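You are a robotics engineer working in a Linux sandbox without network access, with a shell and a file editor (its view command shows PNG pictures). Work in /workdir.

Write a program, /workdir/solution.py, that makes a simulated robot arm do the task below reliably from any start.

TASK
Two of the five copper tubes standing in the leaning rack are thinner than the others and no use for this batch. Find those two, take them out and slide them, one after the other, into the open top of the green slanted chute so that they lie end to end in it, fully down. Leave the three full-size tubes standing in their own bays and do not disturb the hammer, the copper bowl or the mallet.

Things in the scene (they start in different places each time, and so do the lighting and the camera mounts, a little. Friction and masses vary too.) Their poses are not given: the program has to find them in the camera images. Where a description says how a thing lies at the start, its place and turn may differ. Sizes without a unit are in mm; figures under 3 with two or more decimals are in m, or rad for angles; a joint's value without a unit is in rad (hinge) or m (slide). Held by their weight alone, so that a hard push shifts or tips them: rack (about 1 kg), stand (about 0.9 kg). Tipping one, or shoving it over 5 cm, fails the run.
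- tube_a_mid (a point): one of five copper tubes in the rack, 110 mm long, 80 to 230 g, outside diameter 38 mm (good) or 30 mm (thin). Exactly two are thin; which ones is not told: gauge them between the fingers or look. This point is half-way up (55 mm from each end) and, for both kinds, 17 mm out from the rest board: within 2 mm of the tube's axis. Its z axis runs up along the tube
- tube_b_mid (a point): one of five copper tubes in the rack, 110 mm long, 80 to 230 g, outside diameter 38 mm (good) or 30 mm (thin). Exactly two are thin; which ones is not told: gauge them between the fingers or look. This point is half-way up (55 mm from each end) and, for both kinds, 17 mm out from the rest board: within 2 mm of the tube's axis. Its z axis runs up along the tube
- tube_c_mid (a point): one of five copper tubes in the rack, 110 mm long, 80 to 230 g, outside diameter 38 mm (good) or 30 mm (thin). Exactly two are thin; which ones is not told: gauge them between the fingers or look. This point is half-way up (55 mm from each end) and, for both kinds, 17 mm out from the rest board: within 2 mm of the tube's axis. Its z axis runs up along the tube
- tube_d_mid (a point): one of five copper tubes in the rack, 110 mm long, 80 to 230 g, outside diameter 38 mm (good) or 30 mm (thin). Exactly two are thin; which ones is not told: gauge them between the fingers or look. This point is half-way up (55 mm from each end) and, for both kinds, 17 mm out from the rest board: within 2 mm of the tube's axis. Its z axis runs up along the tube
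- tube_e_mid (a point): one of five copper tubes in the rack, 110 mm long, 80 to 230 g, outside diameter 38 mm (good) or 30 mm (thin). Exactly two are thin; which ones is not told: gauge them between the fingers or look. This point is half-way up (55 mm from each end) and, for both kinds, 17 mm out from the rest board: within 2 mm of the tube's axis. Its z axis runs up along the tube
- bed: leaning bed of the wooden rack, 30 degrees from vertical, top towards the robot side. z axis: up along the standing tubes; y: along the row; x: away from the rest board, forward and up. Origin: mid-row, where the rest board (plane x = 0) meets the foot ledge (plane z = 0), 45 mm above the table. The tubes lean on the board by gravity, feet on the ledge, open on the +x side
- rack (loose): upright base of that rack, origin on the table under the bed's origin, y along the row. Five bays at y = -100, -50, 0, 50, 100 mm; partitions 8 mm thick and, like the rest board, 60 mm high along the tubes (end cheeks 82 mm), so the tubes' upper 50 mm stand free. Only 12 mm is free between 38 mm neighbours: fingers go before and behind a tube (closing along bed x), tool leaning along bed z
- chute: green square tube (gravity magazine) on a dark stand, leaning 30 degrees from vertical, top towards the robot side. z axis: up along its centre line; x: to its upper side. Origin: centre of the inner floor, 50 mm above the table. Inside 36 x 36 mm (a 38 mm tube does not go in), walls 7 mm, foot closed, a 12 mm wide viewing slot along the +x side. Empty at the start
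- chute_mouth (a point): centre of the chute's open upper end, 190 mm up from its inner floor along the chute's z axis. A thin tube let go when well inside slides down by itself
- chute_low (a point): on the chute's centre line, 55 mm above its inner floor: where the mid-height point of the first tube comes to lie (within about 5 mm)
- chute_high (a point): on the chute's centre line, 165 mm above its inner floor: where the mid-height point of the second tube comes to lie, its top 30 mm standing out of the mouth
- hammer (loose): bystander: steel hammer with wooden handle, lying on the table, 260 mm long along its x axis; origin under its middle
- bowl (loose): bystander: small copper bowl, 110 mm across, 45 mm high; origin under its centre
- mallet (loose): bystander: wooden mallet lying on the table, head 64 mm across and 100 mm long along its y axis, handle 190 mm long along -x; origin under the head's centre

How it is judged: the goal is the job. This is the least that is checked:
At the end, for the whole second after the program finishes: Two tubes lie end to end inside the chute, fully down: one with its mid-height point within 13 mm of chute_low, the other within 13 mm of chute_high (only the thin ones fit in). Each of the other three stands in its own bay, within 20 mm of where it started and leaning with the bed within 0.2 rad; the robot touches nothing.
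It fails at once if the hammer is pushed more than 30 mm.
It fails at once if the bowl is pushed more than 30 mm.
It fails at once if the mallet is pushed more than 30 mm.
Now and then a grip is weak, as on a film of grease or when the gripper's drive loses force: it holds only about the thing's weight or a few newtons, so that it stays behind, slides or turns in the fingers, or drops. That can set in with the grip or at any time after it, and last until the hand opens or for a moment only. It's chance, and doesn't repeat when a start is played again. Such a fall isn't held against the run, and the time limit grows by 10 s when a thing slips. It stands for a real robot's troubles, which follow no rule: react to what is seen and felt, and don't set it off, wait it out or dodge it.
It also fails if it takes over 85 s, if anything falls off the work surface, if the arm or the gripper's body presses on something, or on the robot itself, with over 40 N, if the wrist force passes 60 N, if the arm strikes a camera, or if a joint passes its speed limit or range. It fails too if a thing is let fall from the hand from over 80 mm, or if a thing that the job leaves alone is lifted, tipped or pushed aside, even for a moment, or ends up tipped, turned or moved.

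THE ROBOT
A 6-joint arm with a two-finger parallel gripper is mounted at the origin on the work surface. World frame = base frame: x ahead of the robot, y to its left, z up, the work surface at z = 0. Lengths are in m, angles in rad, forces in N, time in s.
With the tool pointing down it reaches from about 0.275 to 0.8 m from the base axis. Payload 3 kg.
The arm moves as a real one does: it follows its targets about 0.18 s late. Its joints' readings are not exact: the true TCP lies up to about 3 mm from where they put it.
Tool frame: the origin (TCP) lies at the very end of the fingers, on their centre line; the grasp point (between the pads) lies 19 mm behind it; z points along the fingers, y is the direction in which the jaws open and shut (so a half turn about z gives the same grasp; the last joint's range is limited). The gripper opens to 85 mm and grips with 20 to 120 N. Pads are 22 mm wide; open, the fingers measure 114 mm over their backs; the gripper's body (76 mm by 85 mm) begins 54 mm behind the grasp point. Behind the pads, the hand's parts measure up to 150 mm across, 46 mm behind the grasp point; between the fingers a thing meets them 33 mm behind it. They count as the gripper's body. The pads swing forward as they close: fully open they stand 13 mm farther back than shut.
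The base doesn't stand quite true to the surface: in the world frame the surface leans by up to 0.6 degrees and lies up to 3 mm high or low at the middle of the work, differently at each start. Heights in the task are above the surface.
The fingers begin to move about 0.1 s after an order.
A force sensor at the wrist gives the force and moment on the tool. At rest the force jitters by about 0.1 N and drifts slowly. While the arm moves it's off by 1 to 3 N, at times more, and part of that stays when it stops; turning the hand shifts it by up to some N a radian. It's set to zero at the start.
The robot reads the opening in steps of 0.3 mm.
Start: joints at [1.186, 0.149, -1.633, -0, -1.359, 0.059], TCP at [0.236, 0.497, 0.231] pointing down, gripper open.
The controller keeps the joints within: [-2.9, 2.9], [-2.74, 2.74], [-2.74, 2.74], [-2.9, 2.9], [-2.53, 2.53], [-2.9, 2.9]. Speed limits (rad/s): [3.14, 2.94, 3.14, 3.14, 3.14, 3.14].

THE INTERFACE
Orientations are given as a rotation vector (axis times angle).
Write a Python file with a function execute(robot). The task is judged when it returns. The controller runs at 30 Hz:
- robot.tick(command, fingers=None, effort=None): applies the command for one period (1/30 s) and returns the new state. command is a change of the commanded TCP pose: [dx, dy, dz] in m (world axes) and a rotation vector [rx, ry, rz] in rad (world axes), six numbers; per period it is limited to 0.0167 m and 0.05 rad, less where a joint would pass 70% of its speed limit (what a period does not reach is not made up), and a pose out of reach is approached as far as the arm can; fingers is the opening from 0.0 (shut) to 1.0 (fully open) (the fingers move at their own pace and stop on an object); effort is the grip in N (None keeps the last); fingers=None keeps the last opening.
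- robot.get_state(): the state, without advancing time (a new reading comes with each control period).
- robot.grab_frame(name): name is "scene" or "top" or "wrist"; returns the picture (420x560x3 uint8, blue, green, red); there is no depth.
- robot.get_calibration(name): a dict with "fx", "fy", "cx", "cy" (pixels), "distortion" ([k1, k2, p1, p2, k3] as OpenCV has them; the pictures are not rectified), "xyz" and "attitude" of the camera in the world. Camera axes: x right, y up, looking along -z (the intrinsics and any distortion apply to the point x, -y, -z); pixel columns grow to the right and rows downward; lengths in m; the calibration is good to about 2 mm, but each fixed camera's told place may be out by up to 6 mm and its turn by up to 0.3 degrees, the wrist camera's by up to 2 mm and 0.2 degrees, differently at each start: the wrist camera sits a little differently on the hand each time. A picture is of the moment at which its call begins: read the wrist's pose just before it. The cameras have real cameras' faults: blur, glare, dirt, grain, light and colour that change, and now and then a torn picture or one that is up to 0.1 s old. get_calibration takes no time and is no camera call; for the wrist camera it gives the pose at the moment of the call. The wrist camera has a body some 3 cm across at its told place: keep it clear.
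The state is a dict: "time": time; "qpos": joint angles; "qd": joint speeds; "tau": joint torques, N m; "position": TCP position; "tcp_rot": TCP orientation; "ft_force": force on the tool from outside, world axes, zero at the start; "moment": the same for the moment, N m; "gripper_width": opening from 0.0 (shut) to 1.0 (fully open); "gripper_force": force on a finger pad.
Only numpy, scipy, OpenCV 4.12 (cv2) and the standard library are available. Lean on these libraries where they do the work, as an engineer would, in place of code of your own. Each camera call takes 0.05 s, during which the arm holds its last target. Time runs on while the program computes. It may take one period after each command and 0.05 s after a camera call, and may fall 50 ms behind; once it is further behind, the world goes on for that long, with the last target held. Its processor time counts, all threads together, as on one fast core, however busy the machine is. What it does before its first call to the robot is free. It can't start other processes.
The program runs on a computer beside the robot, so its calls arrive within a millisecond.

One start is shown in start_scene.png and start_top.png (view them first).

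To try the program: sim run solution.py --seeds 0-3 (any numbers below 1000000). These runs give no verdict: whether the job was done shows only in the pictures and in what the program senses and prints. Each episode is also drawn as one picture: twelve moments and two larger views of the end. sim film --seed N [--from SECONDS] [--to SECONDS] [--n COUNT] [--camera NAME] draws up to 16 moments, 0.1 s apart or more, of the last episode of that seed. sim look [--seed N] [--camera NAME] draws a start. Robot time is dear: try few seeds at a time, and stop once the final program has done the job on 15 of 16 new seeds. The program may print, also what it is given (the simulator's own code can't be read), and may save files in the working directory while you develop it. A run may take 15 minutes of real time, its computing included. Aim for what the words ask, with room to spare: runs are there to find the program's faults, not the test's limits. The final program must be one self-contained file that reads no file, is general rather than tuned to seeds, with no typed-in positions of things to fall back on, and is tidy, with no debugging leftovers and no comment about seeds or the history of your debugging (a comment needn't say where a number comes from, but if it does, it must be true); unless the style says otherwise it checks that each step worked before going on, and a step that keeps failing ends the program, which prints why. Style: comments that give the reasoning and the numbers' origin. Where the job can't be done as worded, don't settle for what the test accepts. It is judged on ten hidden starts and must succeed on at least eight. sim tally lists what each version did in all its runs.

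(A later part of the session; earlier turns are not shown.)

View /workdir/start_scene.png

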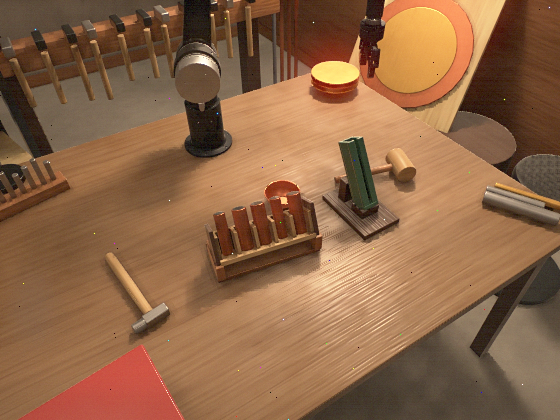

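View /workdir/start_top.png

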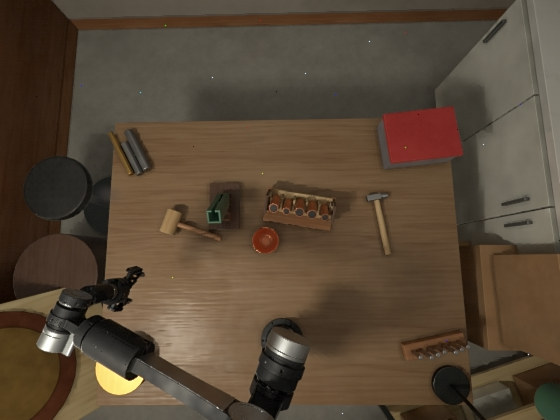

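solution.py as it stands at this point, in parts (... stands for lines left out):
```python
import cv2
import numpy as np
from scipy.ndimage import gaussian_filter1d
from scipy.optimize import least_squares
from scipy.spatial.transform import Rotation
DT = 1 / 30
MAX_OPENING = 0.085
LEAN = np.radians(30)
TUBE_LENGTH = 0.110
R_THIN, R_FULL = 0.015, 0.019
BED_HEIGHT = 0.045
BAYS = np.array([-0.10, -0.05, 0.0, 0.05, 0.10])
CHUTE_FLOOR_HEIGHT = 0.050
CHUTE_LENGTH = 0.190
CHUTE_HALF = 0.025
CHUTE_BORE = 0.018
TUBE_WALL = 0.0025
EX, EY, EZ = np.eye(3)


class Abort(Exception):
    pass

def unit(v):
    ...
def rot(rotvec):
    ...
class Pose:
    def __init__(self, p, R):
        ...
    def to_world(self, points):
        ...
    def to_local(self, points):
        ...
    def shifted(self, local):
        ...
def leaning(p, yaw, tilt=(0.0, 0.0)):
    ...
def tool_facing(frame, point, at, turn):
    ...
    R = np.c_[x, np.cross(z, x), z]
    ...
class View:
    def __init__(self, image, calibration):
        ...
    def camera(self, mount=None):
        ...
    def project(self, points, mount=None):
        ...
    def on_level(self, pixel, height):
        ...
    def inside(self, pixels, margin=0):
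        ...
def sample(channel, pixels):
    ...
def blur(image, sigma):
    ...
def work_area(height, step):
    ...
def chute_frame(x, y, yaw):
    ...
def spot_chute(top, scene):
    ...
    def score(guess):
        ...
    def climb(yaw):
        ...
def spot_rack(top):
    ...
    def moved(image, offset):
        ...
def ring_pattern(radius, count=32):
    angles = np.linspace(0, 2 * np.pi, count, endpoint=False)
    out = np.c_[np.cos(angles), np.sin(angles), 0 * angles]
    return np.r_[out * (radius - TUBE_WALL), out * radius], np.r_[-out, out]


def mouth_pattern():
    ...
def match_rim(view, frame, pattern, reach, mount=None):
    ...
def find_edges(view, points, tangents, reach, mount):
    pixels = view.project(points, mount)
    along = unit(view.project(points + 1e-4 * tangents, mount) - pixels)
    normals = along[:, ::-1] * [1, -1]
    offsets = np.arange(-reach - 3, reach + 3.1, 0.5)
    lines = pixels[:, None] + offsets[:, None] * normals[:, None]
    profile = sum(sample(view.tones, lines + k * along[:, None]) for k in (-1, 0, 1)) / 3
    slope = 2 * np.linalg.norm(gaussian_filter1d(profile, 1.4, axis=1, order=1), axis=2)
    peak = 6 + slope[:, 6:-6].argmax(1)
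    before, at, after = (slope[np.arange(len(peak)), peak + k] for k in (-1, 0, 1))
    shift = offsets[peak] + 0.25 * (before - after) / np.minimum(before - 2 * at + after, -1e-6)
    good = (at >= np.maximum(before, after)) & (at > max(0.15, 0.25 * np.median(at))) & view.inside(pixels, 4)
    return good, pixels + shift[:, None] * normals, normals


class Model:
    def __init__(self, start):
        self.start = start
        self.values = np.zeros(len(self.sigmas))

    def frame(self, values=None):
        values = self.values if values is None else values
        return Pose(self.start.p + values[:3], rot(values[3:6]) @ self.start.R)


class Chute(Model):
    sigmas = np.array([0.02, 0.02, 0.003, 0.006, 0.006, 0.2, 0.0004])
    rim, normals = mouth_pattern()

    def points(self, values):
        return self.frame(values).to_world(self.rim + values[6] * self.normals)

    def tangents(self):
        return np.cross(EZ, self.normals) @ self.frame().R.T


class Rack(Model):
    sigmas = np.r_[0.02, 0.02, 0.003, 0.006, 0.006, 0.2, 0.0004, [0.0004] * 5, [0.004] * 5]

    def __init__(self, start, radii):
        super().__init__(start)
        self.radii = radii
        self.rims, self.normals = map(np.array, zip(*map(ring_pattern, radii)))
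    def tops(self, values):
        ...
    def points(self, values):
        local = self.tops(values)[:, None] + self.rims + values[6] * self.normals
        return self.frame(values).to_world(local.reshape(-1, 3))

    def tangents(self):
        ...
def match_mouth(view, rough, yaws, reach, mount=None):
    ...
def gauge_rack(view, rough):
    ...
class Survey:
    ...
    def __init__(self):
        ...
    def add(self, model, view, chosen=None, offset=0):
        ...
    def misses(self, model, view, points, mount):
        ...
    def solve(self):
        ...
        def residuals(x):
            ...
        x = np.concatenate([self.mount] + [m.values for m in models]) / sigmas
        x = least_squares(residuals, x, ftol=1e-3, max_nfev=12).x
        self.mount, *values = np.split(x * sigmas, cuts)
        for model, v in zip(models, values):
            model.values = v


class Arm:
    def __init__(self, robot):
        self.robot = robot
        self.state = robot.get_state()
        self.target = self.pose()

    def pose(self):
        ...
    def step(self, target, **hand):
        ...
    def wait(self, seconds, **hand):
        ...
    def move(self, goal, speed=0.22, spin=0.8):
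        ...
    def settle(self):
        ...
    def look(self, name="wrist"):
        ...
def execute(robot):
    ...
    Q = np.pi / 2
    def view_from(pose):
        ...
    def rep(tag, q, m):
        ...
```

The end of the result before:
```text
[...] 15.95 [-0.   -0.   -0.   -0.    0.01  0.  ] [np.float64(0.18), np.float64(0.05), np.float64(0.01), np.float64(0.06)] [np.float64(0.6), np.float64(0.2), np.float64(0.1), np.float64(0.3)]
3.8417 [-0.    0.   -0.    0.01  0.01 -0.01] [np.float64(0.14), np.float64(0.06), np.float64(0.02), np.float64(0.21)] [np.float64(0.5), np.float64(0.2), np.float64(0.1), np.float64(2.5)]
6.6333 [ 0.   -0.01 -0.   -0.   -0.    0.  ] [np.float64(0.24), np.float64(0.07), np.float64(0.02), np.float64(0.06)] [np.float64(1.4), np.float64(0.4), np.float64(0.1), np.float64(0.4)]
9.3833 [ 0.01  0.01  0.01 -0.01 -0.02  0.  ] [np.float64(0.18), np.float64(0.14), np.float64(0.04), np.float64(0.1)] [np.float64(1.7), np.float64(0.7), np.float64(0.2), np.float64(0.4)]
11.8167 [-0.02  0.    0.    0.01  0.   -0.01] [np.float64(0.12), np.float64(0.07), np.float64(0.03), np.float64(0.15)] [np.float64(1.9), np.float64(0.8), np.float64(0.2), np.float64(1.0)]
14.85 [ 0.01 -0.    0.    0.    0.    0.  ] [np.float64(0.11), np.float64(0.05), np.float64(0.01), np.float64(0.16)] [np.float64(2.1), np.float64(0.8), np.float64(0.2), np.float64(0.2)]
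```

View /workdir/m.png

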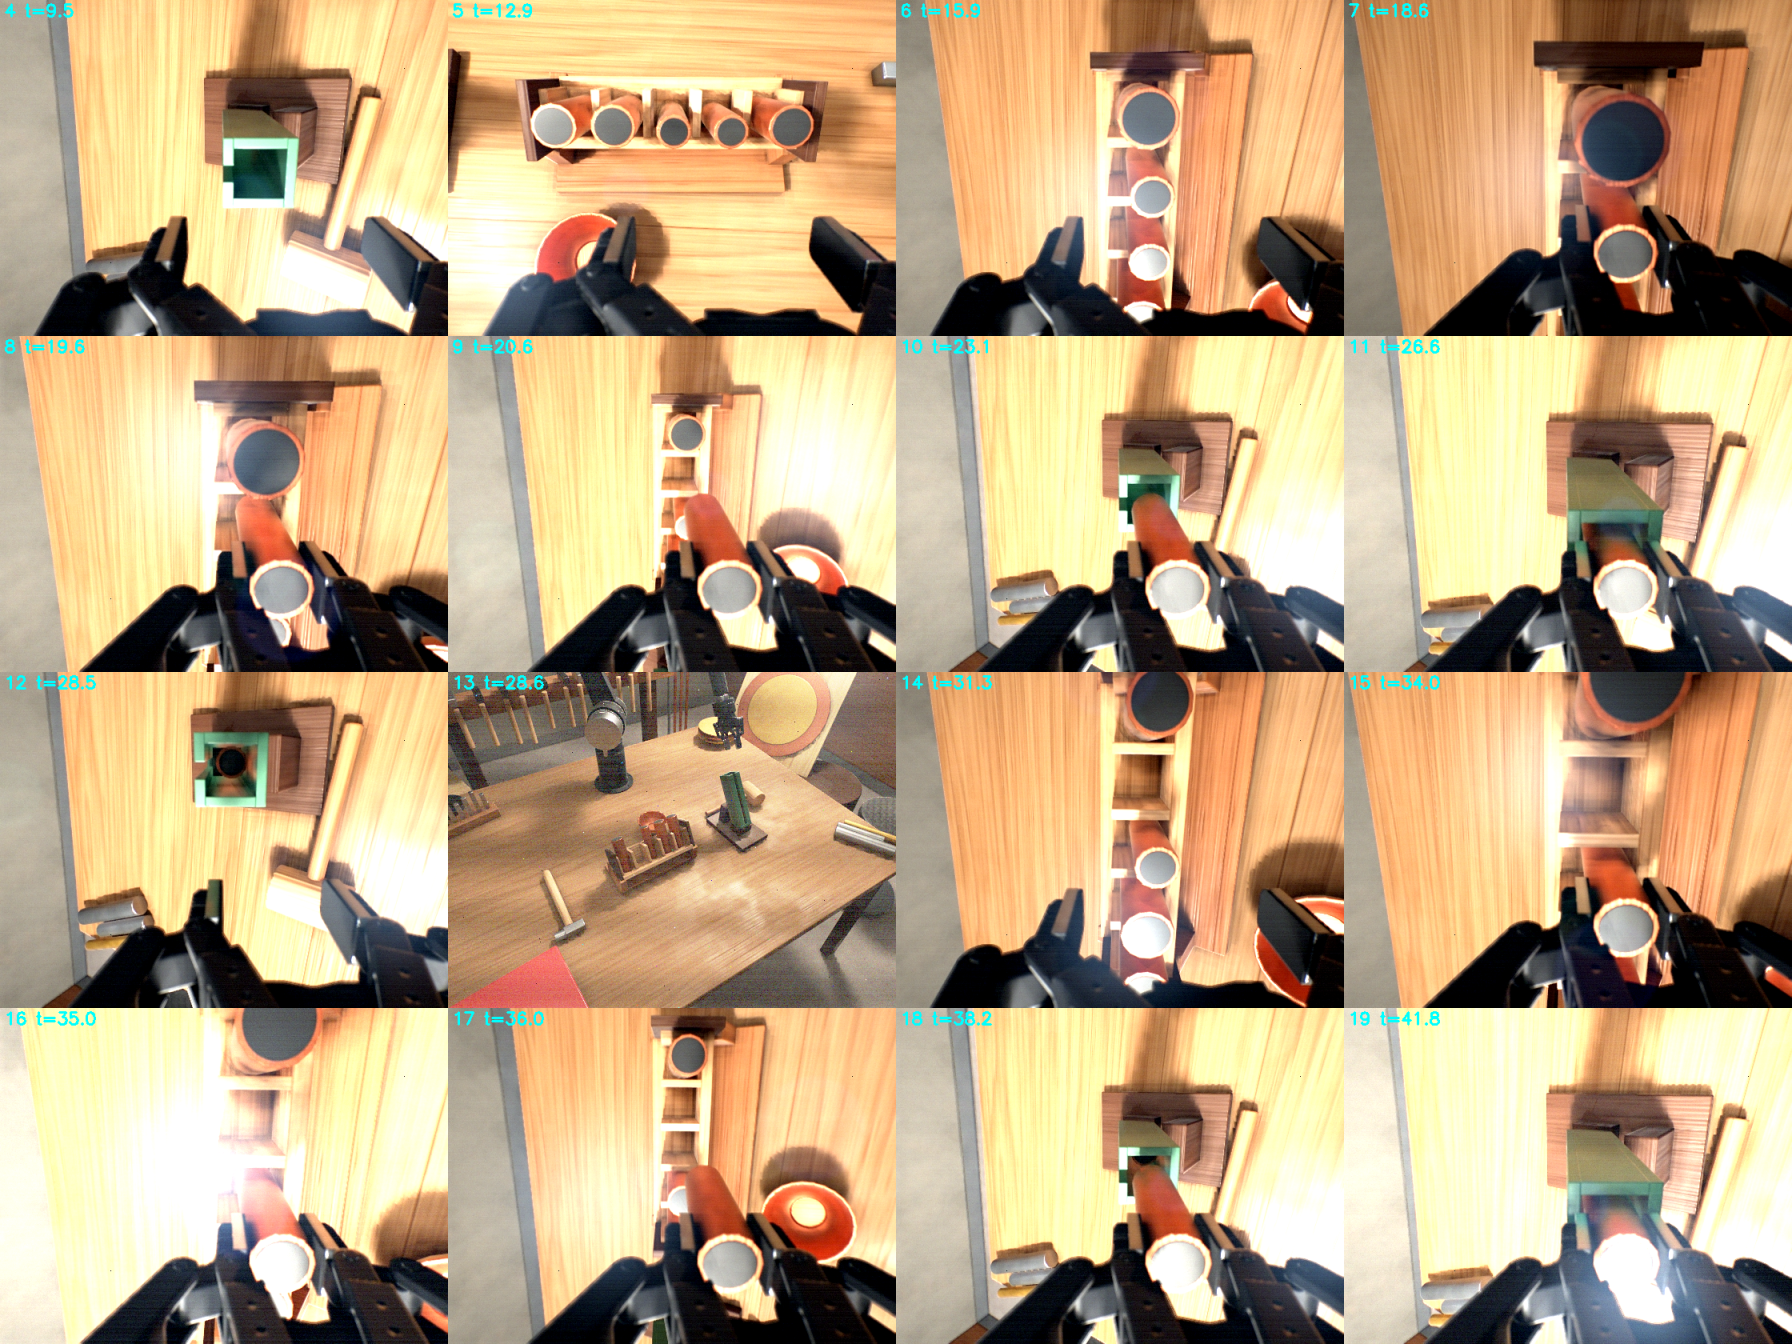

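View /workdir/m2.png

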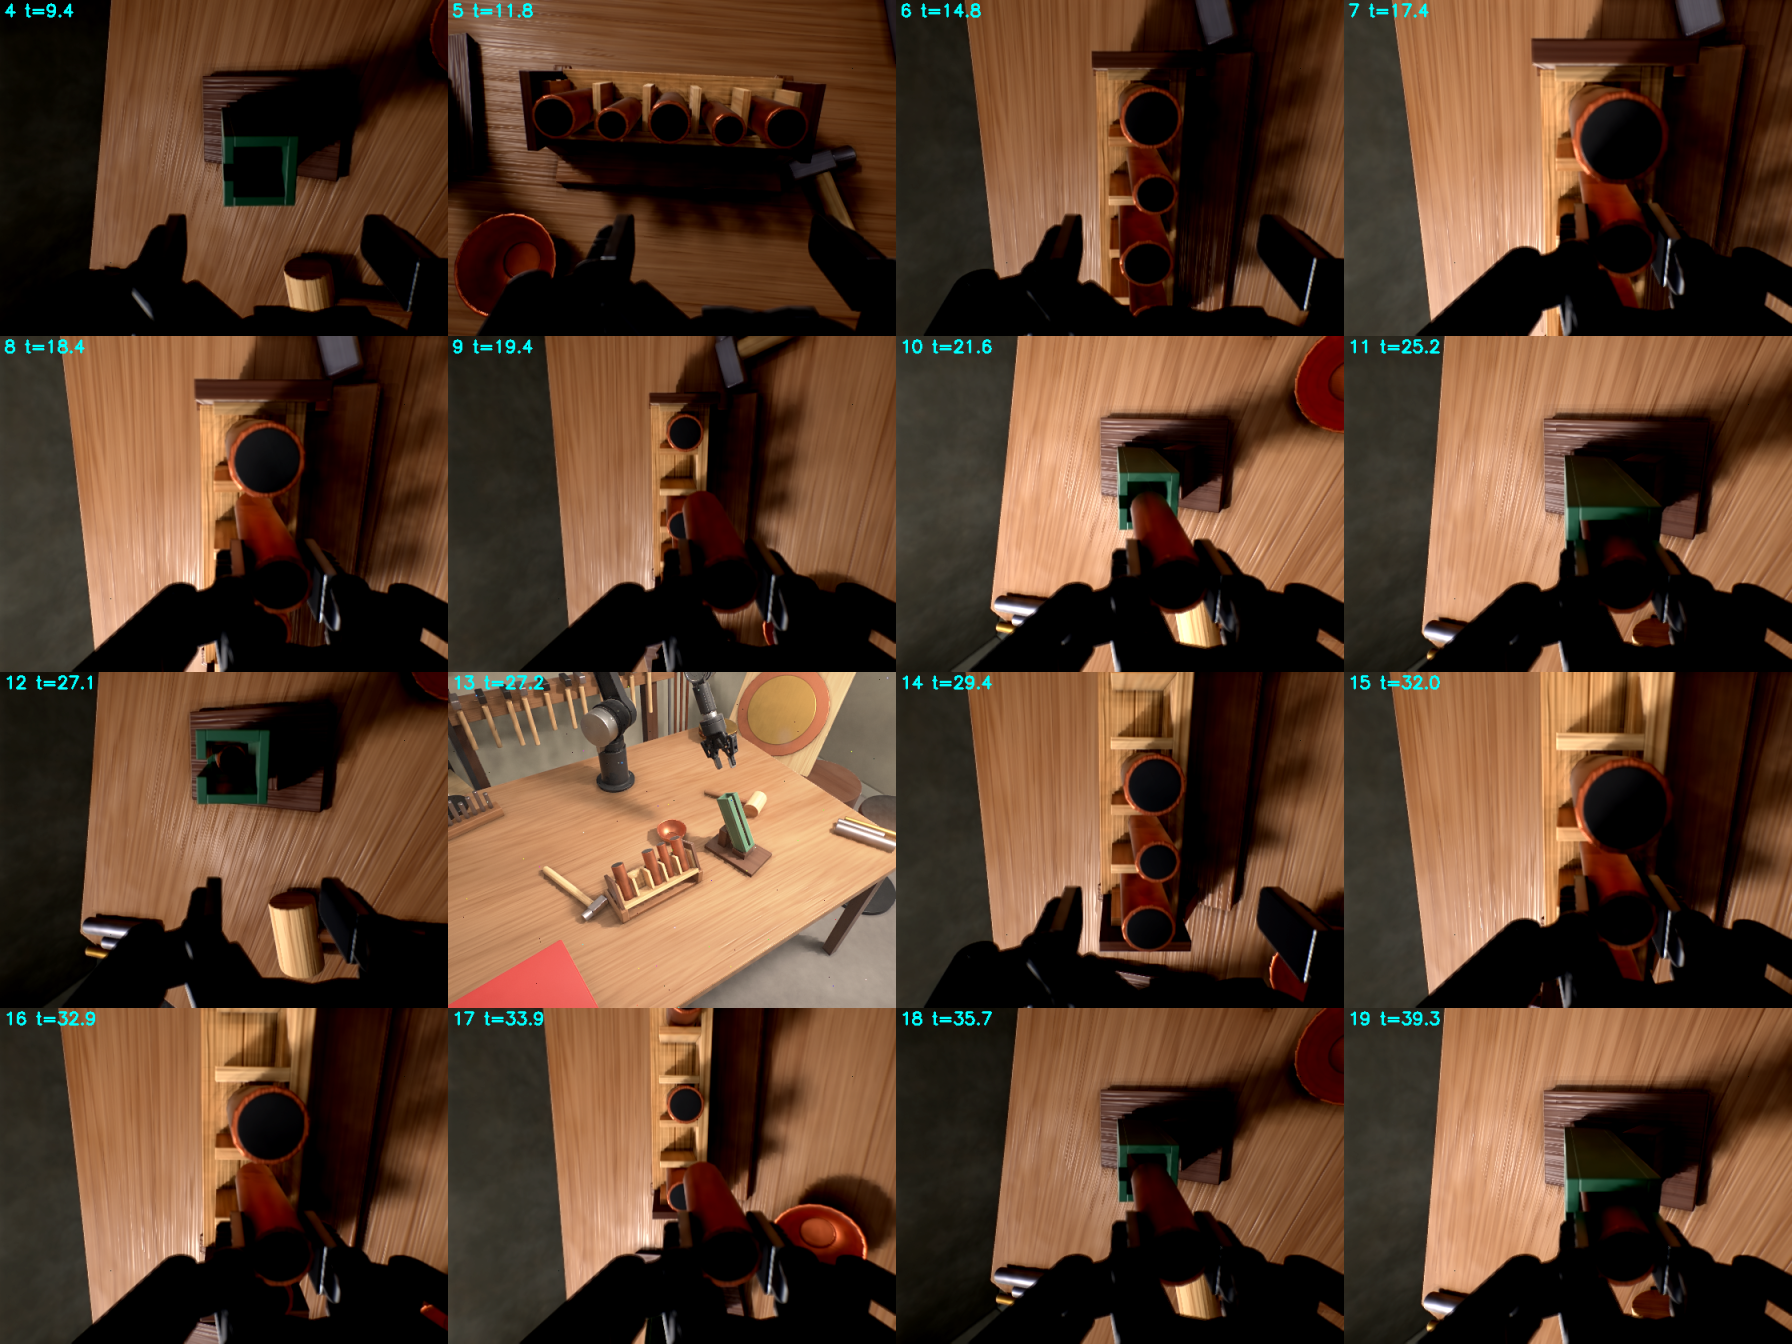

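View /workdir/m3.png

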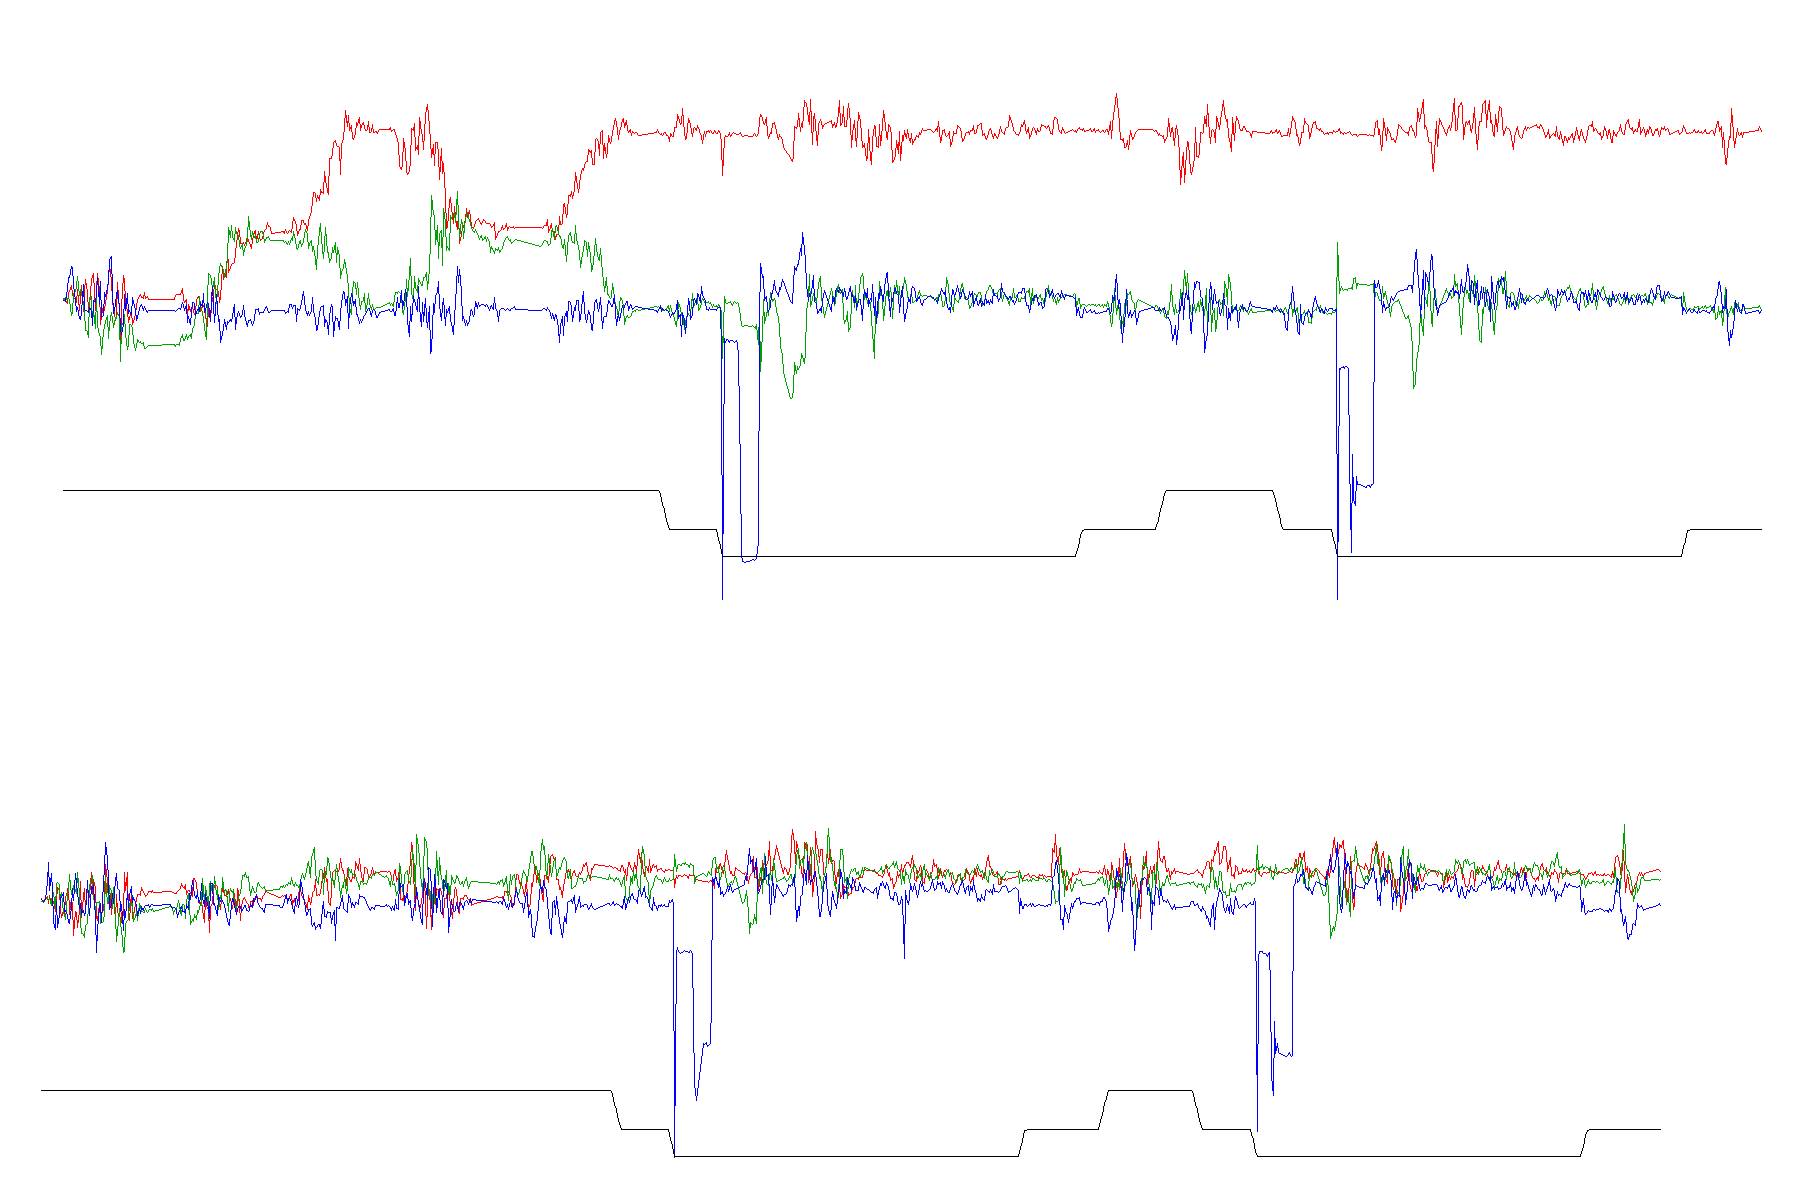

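```bash
cd /workdir; cat > t4.py <<'E'
from solution import *
import pickle,time,io,contextlib
np.set_printoptions(precision=2,suppress=True,linewidth=160)
for k in (93995,15234,97601,32339):
    fr,log=pickle.load(open(f'data/r_{k}.pkl','rb'))
    V=[View(np.median([f[1] for f in fr[i:i+3]],0),fr[i+1][2]) for i in range(0,len(fr),3)]
    TP=[Pose(f[3]['position'],rot(f[3]['tcp_rot'])) for f in fr[1::3]]
    with contextlib.redirect_stdout(io.StringIO()):
        c=spot_chute(V[0],V[1])
        sc,f=match_mouth(V[2],c,np.radians(np.arange(-16,19,4)),0.025)
        ch=Chute(f);S=Survey()
        for v in V[2:5]:
            sc,f=match_rim(v,ch.frame(),mouth_pattern(),.01,S.mount);S.add(ch,v,offset=f.p-ch.frame().p)
        rack=gauge_rack(V[5],spot_rack(V[0]));S.add(rack,V[5])
        for v,b in zip((V[6],V[14]),np.flatnonzero(rack.radii==R_THIN)):
            g=rack.frame().shifted(rack.tops(rack.values)[b])
            sc,f=match_rim(v,g,ring_pattern(R_THIN),.01,S.mount);S.add(rack,v,np.arange(64)+64*b,f.p-g.p)
    print(k,'mount',S.mount*1e3)
    # radial offsets
    for (m,v),(c,px,n) in S.sightings.items():
        P=m.points(m.values)[c];N=m.normals.reshape(-1,3)[c]@m.frame().R.T
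        miss=m and S.misses(m,v,m.points(m.values),S.mount)
        g=np.sum((v.project(P+1e-3*N,S.mount)-v.project(P,S.mount))*n,1)
        d=-miss/g+m.values[6]*1e3
        inner=(c%64<32) if m is rack else (c<len(m.rim)//2)
        print('   ',type(m).__name__,'inner',np.median(d[inner]).round(2),inner.sum(),'outer',np.median(d[~inner]).round(2),(~inner).sum(),'mad',np.median(np.abs(d[inner]-np.median(d[inner]))).round(2))
    for i in (7,8,10,15,16,18):
        b=max(((match_rim(V[i],Pose(TP[i].to_world([0,0,z]),TP[i].R),ring_pattern(R_THIN),.006,S.mount)) for z in np.arange(-.036,-.02,.001)),key=lambda m:m[0])
        s=''
        if i in(10,18):
            sc,f=match_rim(V[i],ch.frame(),mouth_pattern(),.006,S.mount);s=f'mouth {sc:.2f} {TP[i].to_local(f.p)*1e3} model {TP[i].to_local(ch.frame().p)*1e3}'
        print('   held',i,round(b[0],2),TP[i].to_local(b[1].p)*1e3,s)
E
python3 t4.py
```

```text
93995 mount [-0.31 -2.18  0.21  1.32 -0.36 -3.11]
    Chute inner 0.16 43 outer 0.17 41 mad 0.11
    Chute inner 0.02 42 outer 0.21 43 mad 0.2
    Chute inner 0.09 43 outer 0.18 39 mad 0.1
    Rack inner -0.74 131 outer -1.24 118 mad 0.38
    Rack inner -0.51 25 outer -1.18 24 mad 0.48
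    Rack inner -0.8 25 outer -1.12 21 mad 0.15
   held 7 0.88 [ -4.    1.5 -23. ] 
   held 8 0.88 [ -4.5   1.5 -22. ] 
   held 10 0.78 [ -5.5   2.  -21. ] mouth 0.62 [-0.71 -0.22 97.5 ] model [-0.71 -0.22 97.5 ]
   held 15 0.84 [ -5.   2. -23.] 
   held 16 0.83 [ -5.   2. -23.] 
   held 18 0.61 [ -5.    1.5 -24. ] mouth 0.60 [-0.8  -0.74 97.23] model [-0.8  -0.24 97.23]
15234 mount [ 1.15 -1.4  -0.26  1.52  1.75 -2.37]
    Chute inner 0.1 43 outer 0.16 43 mad 0.14
    Chute inner 0.08 43 outer 0.05 43 mad 0.18
    Chute inner -0.01 43 outer -0.06 38 mad 0.22
    Rack inner -0.65 133 outer -0.59 128 mad 0.57
    Rack inner -0.64 24 outer -0.69 32 mad 0.32
    Rack inner -1.42 16 outer -0.61 32 mad 0.26
   held 7 0.96 [ -2.5   1.  -22. ] 
   held 8 0.96 [ -3.   1. -21.] 
   held 10 0.96 [ -2.5   1.  -22. ] mouth 0.62 [-0.75  1.98 97.67] model [-0.75  1.48 97.67]
   held 15 0.96 [ -3.5   0.5 -21. ] 
   held 16 0.95 [ -3.5   0.5 -21. ] 
   held 18 0.95 [ -3.5   1.  -21. ] mouth 0.64 [-0.09  0.82 97.56] model [-0.59  1.32 97.55]
97601 mount [-0.11 -2.39 -0.48  1.61 -1.25 -2.62]
    Chute inner -0.06 43 outer 0.26 33 mad 0.28
    Chute inner 0.14 34 outer 0.41 42 mad 0.28
    Chute inner 0.04 43 outer 0.14 43 mad 0.12
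    Rack inner -0.32 142 outer -1.06 119 mad 0.48
    Rack inner 0.24 24 outer -0.3 28 mad 0.33
    Rack inner 0.34 32 outer -0.31 28 mad 0.06
   held 7 0.85 [ -3.   1. -22.] 
   held 8 0.88 [ -3.   1. -22.] 
   held 10 0.81 [ -3.5   1.5 -21. ] mouth 0.47 [-0.58  0.09 98.27] model [-0.58  0.09 98.27]
   held 15 0.84 [ -2.5   1.  -23. ] 
   held 16 0.86 [ -2.5   1.  -23. ] 
   held 18 0.82 [ -1.5   1.  -25. ] mouth 0.46 [ 0.21 -0.54 97.75] model [-0.29 -0.04 97.75]
32339 mount [ 0.13 -1.12 -0.19 -0.46 -1.14 -3.14]
    Chute inner 0.04 42 outer 0.32 34 mad 0.16
    Chute inner 0.05 32 outer 0.39 41 mad 0.41
    Chute inner -0.14 32 outer 0.02 40 mad 0.09
    Rack inner 0.46 160 outer -0.19 141 mad 0.24
    Rack inner 0.54 32 outer -0.18 26 mad 0.4
    Rack inner 0.32 32 outer -0.2 29 mad 0.33
   held 7 0.72 [ -4.    1.5 -22. ] 
   held 8 0.72 [ -4.    1.5 -22. ] 
   held 10 0.53 [ -3.5   1.5 -22. ] mouth 0.54 [-0.6  -1.35 97.79] model [-0.59  0.15 97.79]
   held 15 0.76 [ -2.5   1.5 -24. ] 
   held 16 0.71 [ -1.5   1.  -25. ] 
   held 18 0.5 [ -1.5   1.  -25. ] mouth 0.52 [-0.74 -1.37 97.87] model [-0.73  0.13 97.87]
```

```bash
cd /workdir; cat > t5.py <<'E'
from solution import *
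import pickle
ims=[]
for k in (93995,15234,97601,32339):
    fr,log=pickle.load(open(f'data/r_{k}.pkl','rb'))
    for i,z in ((6,.04),(14,.04),(7,-.028),(10,-.028)):
        v=View(np.median([f[1] for f in fr[3*i:3*i+3]],0),fr[3*i+1][2]);st=fr[3*i+1][3];T=Pose(st['position'],rot(st['tcp_rot']))
        sc,f=match_rim(v,T.shifted([0,0,z]),ring_pattern(R_THIN),.006)
        span=np.arange(-200,200)*1e-4
        grid = np.stack(np.meshgrid(span, span, [0], indexing="ij"), -1)[:, :, 0]
        im=(255*(sample(v.image,v.project(f.to_world(grid)))/255)**.6).astype(np.uint8)
        for r in(120,150):
            for a in range(0,360,30):cv2.ellipse(im,(200,200),(r,r),0,a,a+8,(0,255,0),1)
        ims.append(im)
cv2.imwrite('m.png',np.vstack([np.hstack(ims[i:i+4]) for i in (0,4,8,12)]))
E
python3 t5.py
```

View /workdir/m.png

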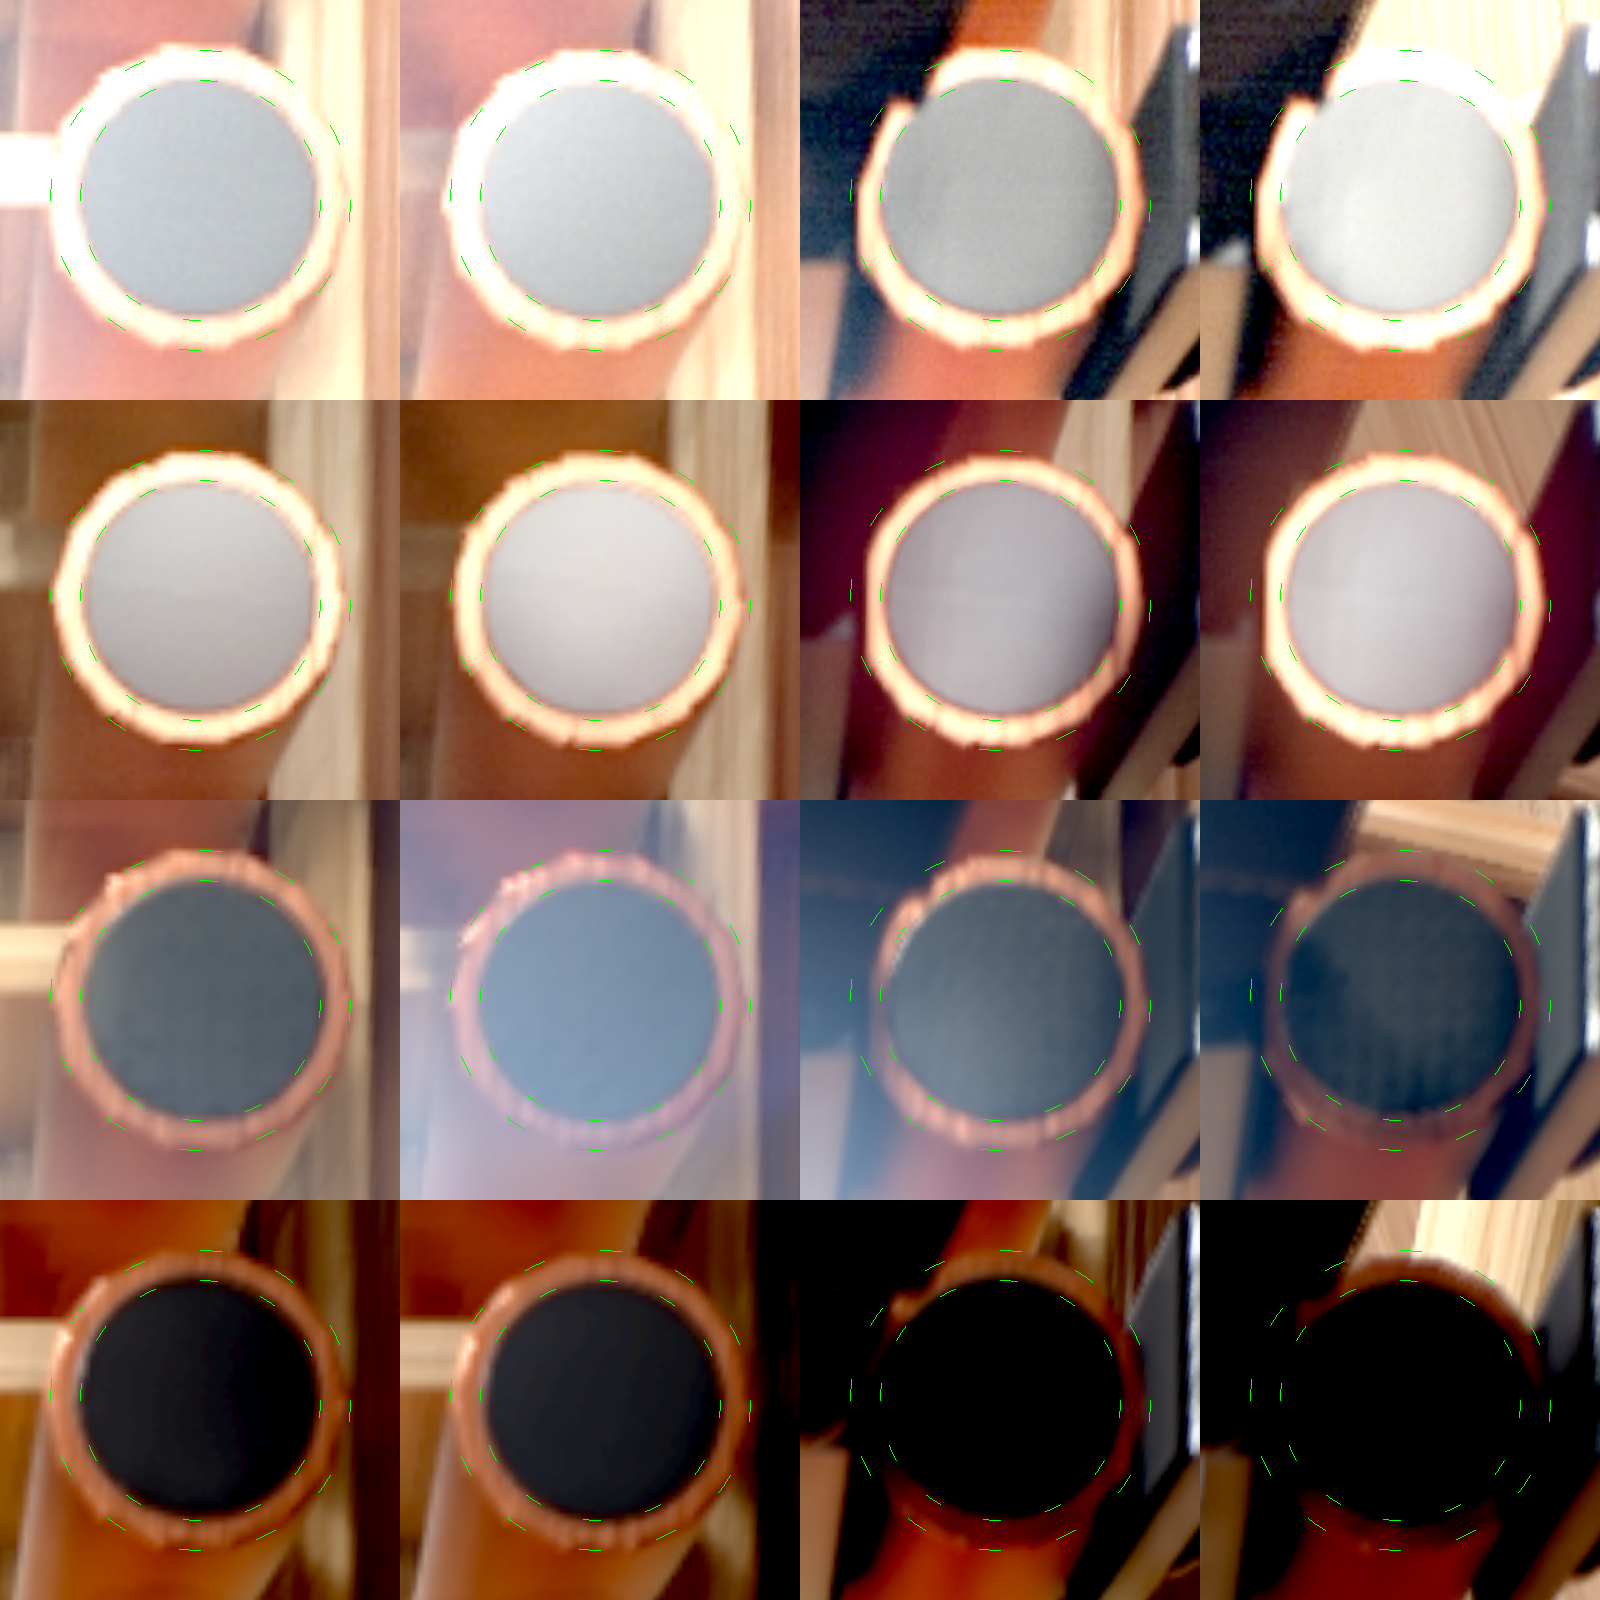

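```bash
cd /workdir; sed -i 's/TUBE_WALL = 0.0025/TUBE_WALL = 0.0031/; s/out \* radius\], np.r_/out * (radius - 0.0004)], np.r_/' solution.py; sed -i "s/^        print('   ',type(m)/        if m is rack and len(c)>100: print([(r,np.median(d[inner\&(c\/\/64==b)]).round(2),np.median(d[~inner\&(c\/\/64==b)]).round(2)) for b,r in enumerate(rack.radii)].__repr__().replace('np.float64',''))\n&/" t4.py; python3 t4.py
```

```text
93995 mount [-0.33 -2.11  0.27  1.58 -0.08 -3.21]
    Chute inner 0.18 43 outer 0.14 41 mad 0.11
    Chute inner 0.05 42 outer 0.21 43 mad 0.19
    Chute inner 0.09 43 outer 0.15 39 mad 0.12
[((0.019), (-0.69), (-1.17)), ((0.015), (-0.31), (-1.47)), ((0.015), (-0.43), (-1.21)), ((0.019), (-0.82), (-1.15)), ((0.019), (-1.12), (-0.93))]
    Rack inner -0.74 110 outer -1.14 130 mad 0.59
    Rack inner -0.78 27 outer -1.2 22 mad 0.6
    Rack inner -1.32 26 outer -1.24 27 mad 0.22
   held 7 0.89 [ -1.    0.5 -27. ] 
   held 8 0.89 [ -1.    0.5 -27. ] 
   held 10 0.81 [ -1.5   1.  -27. ] mouth 0.63 [-0.7  -0.21 97.44] model [-0.7  -0.21 97.44]
   held 15 0.85 [ -1.    0.5 -29. ] 
   held 16 0.86 [ -1.    0.5 -29. ] 
   held 18 0.63 [ -0.5   0.5 -30. ] mouth 0.60 [-0.79 -0.24 97.17] model [-0.79 -0.24 97.17]
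15234 mount [ 1.3  -1.59 -0.31  1.69  0.59 -3.29]
    Chute inner 0.07 43 outer 0.24 43 mad 0.2
    Chute inner 0.01 43 outer 0.03 43 mad 0.22
    Chute inner -0.07 43 outer 0.05 38 mad 0.14
[((0.019), (-0.36), (-0.47)), ((0.019), (-0.49), (-0.38)), ((0.015), (-0.11), (-0.27)), ((0.015), (-0.08), (-0.29)), ((0.019), (-0.18), (-0.0))]
    Rack inner -0.19 111 outer -0.2 139 mad 0.25
    Rack inner -0.09 32 outer -0.15 32 mad 0.11
    Rack inner -0.14 31 outer -0.27 32 mad 0.18
   held 7 0.96 [ -1.    0.5 -24. ] 
   held 8 0.95 [ -2.   1. -22.] 
   held 10 0.97 [ -1.    0.5 -24. ] mouth 0.63 [-0.29  0.45 98.36] model [-0.79  1.45 98.36]
   held 15 0.96 [ -0.5  -0.  -25. ] 
   held 16 0.95 [  1.   -0.5 -27. ] 
   held 18 0.95 [ -0.5  -0.  -25. ] mouth 0.64 [-0.13  0.79 98.25] model [-0.63  1.29 98.25]
97601 mount [-0.03 -2.3  -0.28  2.39 -1.22 -2.64]
    Chute inner -0.09 43 outer 0.19 33 mad 0.21
    Chute inner 0.21 34 outer 0.47 42 mad 0.3
    Chute inner 0.05 43 outer 0.12 43 mad 0.11
[((0.019), (-0.51), (-1.23)), ((0.019), (-0.22), (-1.06)), ((0.015), (0.28), (-0.76)), ((0.015), (-0.21), (-1.21)), ((0.019), (-0.53), (-0.69))]
    Rack inner -0.36 113 outer -1.03 122 mad 0.54
    Rack inner 0.08 32 outer -0.23 29 mad 0.13
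    Rack inner -0.19 32 outer -0.1 28 mad 0.05
   held 7 0.84 [ -1.    0.5 -25. ] 
   held 8 0.88 [  0.5  -0.  -27. ] 
   held 10 0.81 [  0.    0.5 -27. ] mouth 0.47 [-0.56  0.1  98.44] model [-0.56  0.1  98.44]
   held 15 0.81 [  0.5   0.  -28. ] 
   held 16 0.86 [  0.   0. -27.] 
   held 18 0.83 [  2.   0. -30.] mouth 0.46 [ 0.23 -0.52 97.91] model [-0.27 -0.02 97.91]
32339 mount [ 0.05 -0.97  0.08 -0.19 -0.1  -3.81]
    Chute inner 0.09 42 outer 0.21 34 mad 0.15
    Chute inner 0.15 32 outer 0.37 41 mad 0.29
    Chute inner -0.1 32 outer -0.05 40 mad 0.08
[((0.019), (0.14), (-0.42)), ((0.015), (0.1), (0.17)), ((0.019), (-0.02), (-0.03)), ((0.015), (0.13), (-0.05)), ((0.019), (-0.17), (-0.02))]
    Rack inner 0.0 160 outer -0.04 148 mad 0.16
    Rack inner 0.12 32 outer -0.48 30 mad 0.15
    Rack inner -0.09 32 outer -0.18 30 mad 0.3
   held 7 0.73 [  0.   0. -28.] 
   held 8 0.74 [  0.  -0. -28.] 
   held 10 0.51 [ -0.5   0.5 -27. ] mouth 0.54 [-0.57 -1.36 97.55] model [-0.57  0.14 97.55]
   held 15 0.76 [  1.5   0.  -30. ] 
   held 16 0.7 [  1.5   0.  -30. ] 
   held 18 0.5 [  1.    0.5 -29. ] mouth 0.52 [-0.71 -1.37 97.63] model [-0.71  0.13 97.63]
```

```bash
cd /workdir; python3 - <<'E'
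s=open('solution.py').read()
s=s.replace("0.2, 0.0004])","0.2])").replace("self.rim + values[6] * self.normals","self.rim").replace("0.2, 0.0004, [0.0004]","0.2, [0.0004]").replace(" + values[6] * self.normals","").replace("7:12","6:11").replace("12:17","11:16")
s=s.replace('''class Arm:''','''def edge_field(image, sigma):
    gy, gx = np.gradient(blur(image, sigma), axis=(0, 1))
    xx, yy, xy = (gx * gx).sum(2), (gy * gy).sum(2), (gx * gy).sum(2)
    return np.dstack([xx - yy, 2 * xy]) / (xx + yy + 0.05 / sigma)[..., None]


def tube_outline(ends, axes, eye):
    ends, axes = ends[:, None], axes[:, None]
    side = unit(np.cross(axes, eye - ends))
    front = np.cross(side, axes)
    s = np.linspace(0.3, 1, 12)[:, None] * TUBE_LENGTH
    points = [ends + s * axes + k * R_THIN * side for k in (-1, 1)]
    tangents = [axes + 0 * s] * 2
    ring, arc = np.linspace(0, 2 * np.pi, 16, endpoint=False), np.linspace(0.1, 0.9, 12) * np.pi
    for angles, radius, along in ((ring, R_THIN - TUBE_WALL, 0), (ring, R_THIN - 0.0004, 0), (arc, R_THIN, TUBE_LENGTH)):
        c, s = np.cos(angles)[:, None], np.sin(angles)[:, None]
        points.append(ends + along * axes + radius * (c * side + s * front))
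        tangents.append(c * front - s * side)
    return np.concatenate(points, 1), np.concatenate(tangents, 1)


def outline_score(view, field, ends, axes, mount):
    points, tangents = (np.float32(a) for a in tube_outline(ends, axes, view.told.p))
    pixels = view.project(points, mount)
    tx, ty = np.moveaxis(unit(view.project(points + 1e-3 * tangents, mount) - pixels), -1, 0)
    seen = sample(field, pixels)
    return np.mean(seen[..., 0] * (ty * ty - tx * tx) - seen[..., 1] * 2 * tx * ty, 1)


def lattice(*axes):
    return np.stack(np.meshgrid(*axes, indexing="ij"), -1).reshape(-1, len(axes))


def refine(score, start, steps, rounds=6):
    moves = lattice(*[(0, -1, 1)] * len(start)) * steps
    for _ in range(rounds):
        scores = score(start + moves)
        start = start + moves[scores.argmax()]
        moves = moves * (0.5 if scores.argmax() == 0 else 0.8)
    return scores.max(), start


class Arm:''')
open('solution.py','w').write(s)
E
cat > t6.py <<'E'
from solution import *
import pickle,time
np.set_printoptions(precision=1,suppress=True,linewidth=160)
M={93995:[-0.33,-2.11,0.27,1.58,-0.08,-3.21],15234:[1.3,-1.59,-0.31,1.69,0.59,-3.29],97601:[-0.03,-2.3,-0.28,2.39,-1.22,-2.64],32339:[0.05,-0.97,0.08,-0.19,-0.1,-3.81]}
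for k,m in M.items():
    m=np.array(m)/1e3
    fr,log=pickle.load(open(f'data/r_{k}.pkl','rb'))
    for i in (8,9,10,11,16,17,18,19):
        v=View(np.median([f[1] for f in fr[3*i:3*i+3]],0),fr[3*i+1][2]);st=fr[3*i+1][3];T=Pose(st['position'],rot(st['tcp_rot']))
        t=time.time()
        def scorer(sig):
            F=edge_field(v.tones,sig)
            def sc(g):
                ax=np.c_[np.sin(g[:,2]),0*g[:,2],np.cos(g[:,2])]
                e=np.c_[g[:,0],0*g[:,0],0*g[:,0]]-g[:,1:2]*ax
                return outline_score(v,F,T.to_world(e),ax@T.R.T,m)
            return sc
        c,f=scorer(2.5),scorer(1.2)
        G=lattice(np.arange(-.008,.0081,.002),np.arange(.004,.052,.002),np.radians(np.arange(-16,17,2)))
        s=c(G)
        best=max((refine(f,G[j],[.001,.001,.015]) for j in np.argsort(-s)[:6]),key=lambda r:r[0])
        nom=refine(f,np.array([0,.028,0]),[.0005,.0005,.004])
        print(k,i,round(best[0],2),best[1]*[1e3,1e3,57.3],round(nom[0],2),nom[1]*[1e3,1e3,57.3],round(time.time()-t,2))
E
python3 t6.py
```

```text
93995 8 0.71 [-1.1 28.1 -1.8] 0.68 [ 0.4 28.9  0.5] 0.24
93995 9 0.8 [-1.  28.  -1.3] 0.78 [-1.1 27.8 -0.8] 0.17
93995 10 0.8 [-0.3 29.5 -1.7] 0.78 [-0.6 28.4 -0.8] 0.17
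93995 11 0.57 [ -3.7  31.7 -13.4] 0.48 [-0.5 28.8 -0.8] 0.17
93995 16 0.73 [-0.2 31.5 -1.6] 0.6 [-1.6 26.2 -0.8] 0.17
93995 17 0.79 [ 0.1 31.7 -1.1] 0.66 [-1.5 26.5 -0.8] 0.17
93995 18 0.72 [ 0.2 31.6 -1.1] 0.71 [-0.9 29.8 -0.3] 0.18
93995 19 0.46 [ -2.6  40.2 -13.9] 0.36 [-0.5 29.8  0.2] 0.17
15234 8 0.77 [ 0.7 26.7  0.5] 0.77 [ 0.8 26.7  0.4] 0.18
15234 9 0.84 [ 0.7 27.2 -0.9] 0.84 [ 0.7 27.2 -0.8] 0.16
15234 10 0.81 [ 0.3 27.5 -2.1] 0.76 [ 0.6 27.  -0.8] 0.16
15234 11 0.71 [ -3.6  27.6 -14.5] 0.52 [ 0.9 26.5  0. ] 0.16
15234 16 0.8 [ 0.4 26.5 -0. ] 0.8 [ 0.6 26.8 -0.1] 0.16
15234 17 0.82 [ 0.3 26.8 -1. ] 0.82 [ 0.2 26.9 -0.8] 0.17
15234 18 0.75 [ 0.1 27.  -1.7] 0.7 [ 0.6 26.8 -0.1] 0.16
15234 19 0.71 [ -3.5  28.  -14.5] 0.54 [ 0.5 26.2  0.5] 0.16
97601 8 0.71 [-0.5 26.5 -1.1] 0.71 [-0.2 26.6 -0.8] 0.2
97601 9 0.78 [-0.5 26.7 -1.3] 0.78 [-0.7 26.5 -0.8] 0.16
97601 10 0.79 [ 0.2 28.  -1. ] 0.79 [-0.1 27.6 -0.8] 0.16
97601 11 0.55 [ -5.6  26.  -13.8] 0.49 [ 0.3 26.7  0.8] 0.16
97601 16 0.73 [ 0.  28.8 -1.9] 0.68 [-0.5 27.3 -0.8] 0.15
97601 17 0.79 [-0.1 27.7 -1.4] 0.78 [-0.2 27.5 -0.8] 0.16
97601 18 0.8 [ 0.1 27.9 -0.9] 0.79 [ 0.2 28.  -0.8] 0.16
97601 19 0.58 [ -4.2  29.  -14.8] 0.48 [ 1.2 28.4  0.5] 0.16
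32339 8 0.67 [-0.2 28.4 -1.4] 0.67 [-0.5 27.6 -0.8] 0.17
32339 9 0.64 [-0.5 28.5 -1.6] 0.61 [-0.5 28.1 -0.8] 0.18
32339 10 0.61 [-0.3 28.  -1.1] 0.61 [-0.7 27.3 -0.8] 0.21
32339 11 0.41 [ -4.9  28.6 -13.6] 0.31 [ 0.5 28.8 -0.4] 0.16
32339 16 0.67 [ 0.4 30.  -2. ] 0.63 [ 0.4 29.5 -0.8] 0.19
32339 17 0.67 [ 1.  30.  -0.9] 0.67 [ 0.9 29.8 -0.8] 0.15
32339 18 0.65 [ 0.8 29.8 -0.9] 0.65 [ 0.5 29.3 -0.8] 0.15
32339 19 0.46 [ -2.   41.6 -15.2] 0.32 [ 1.  29.7 -0.2] 0.17
```

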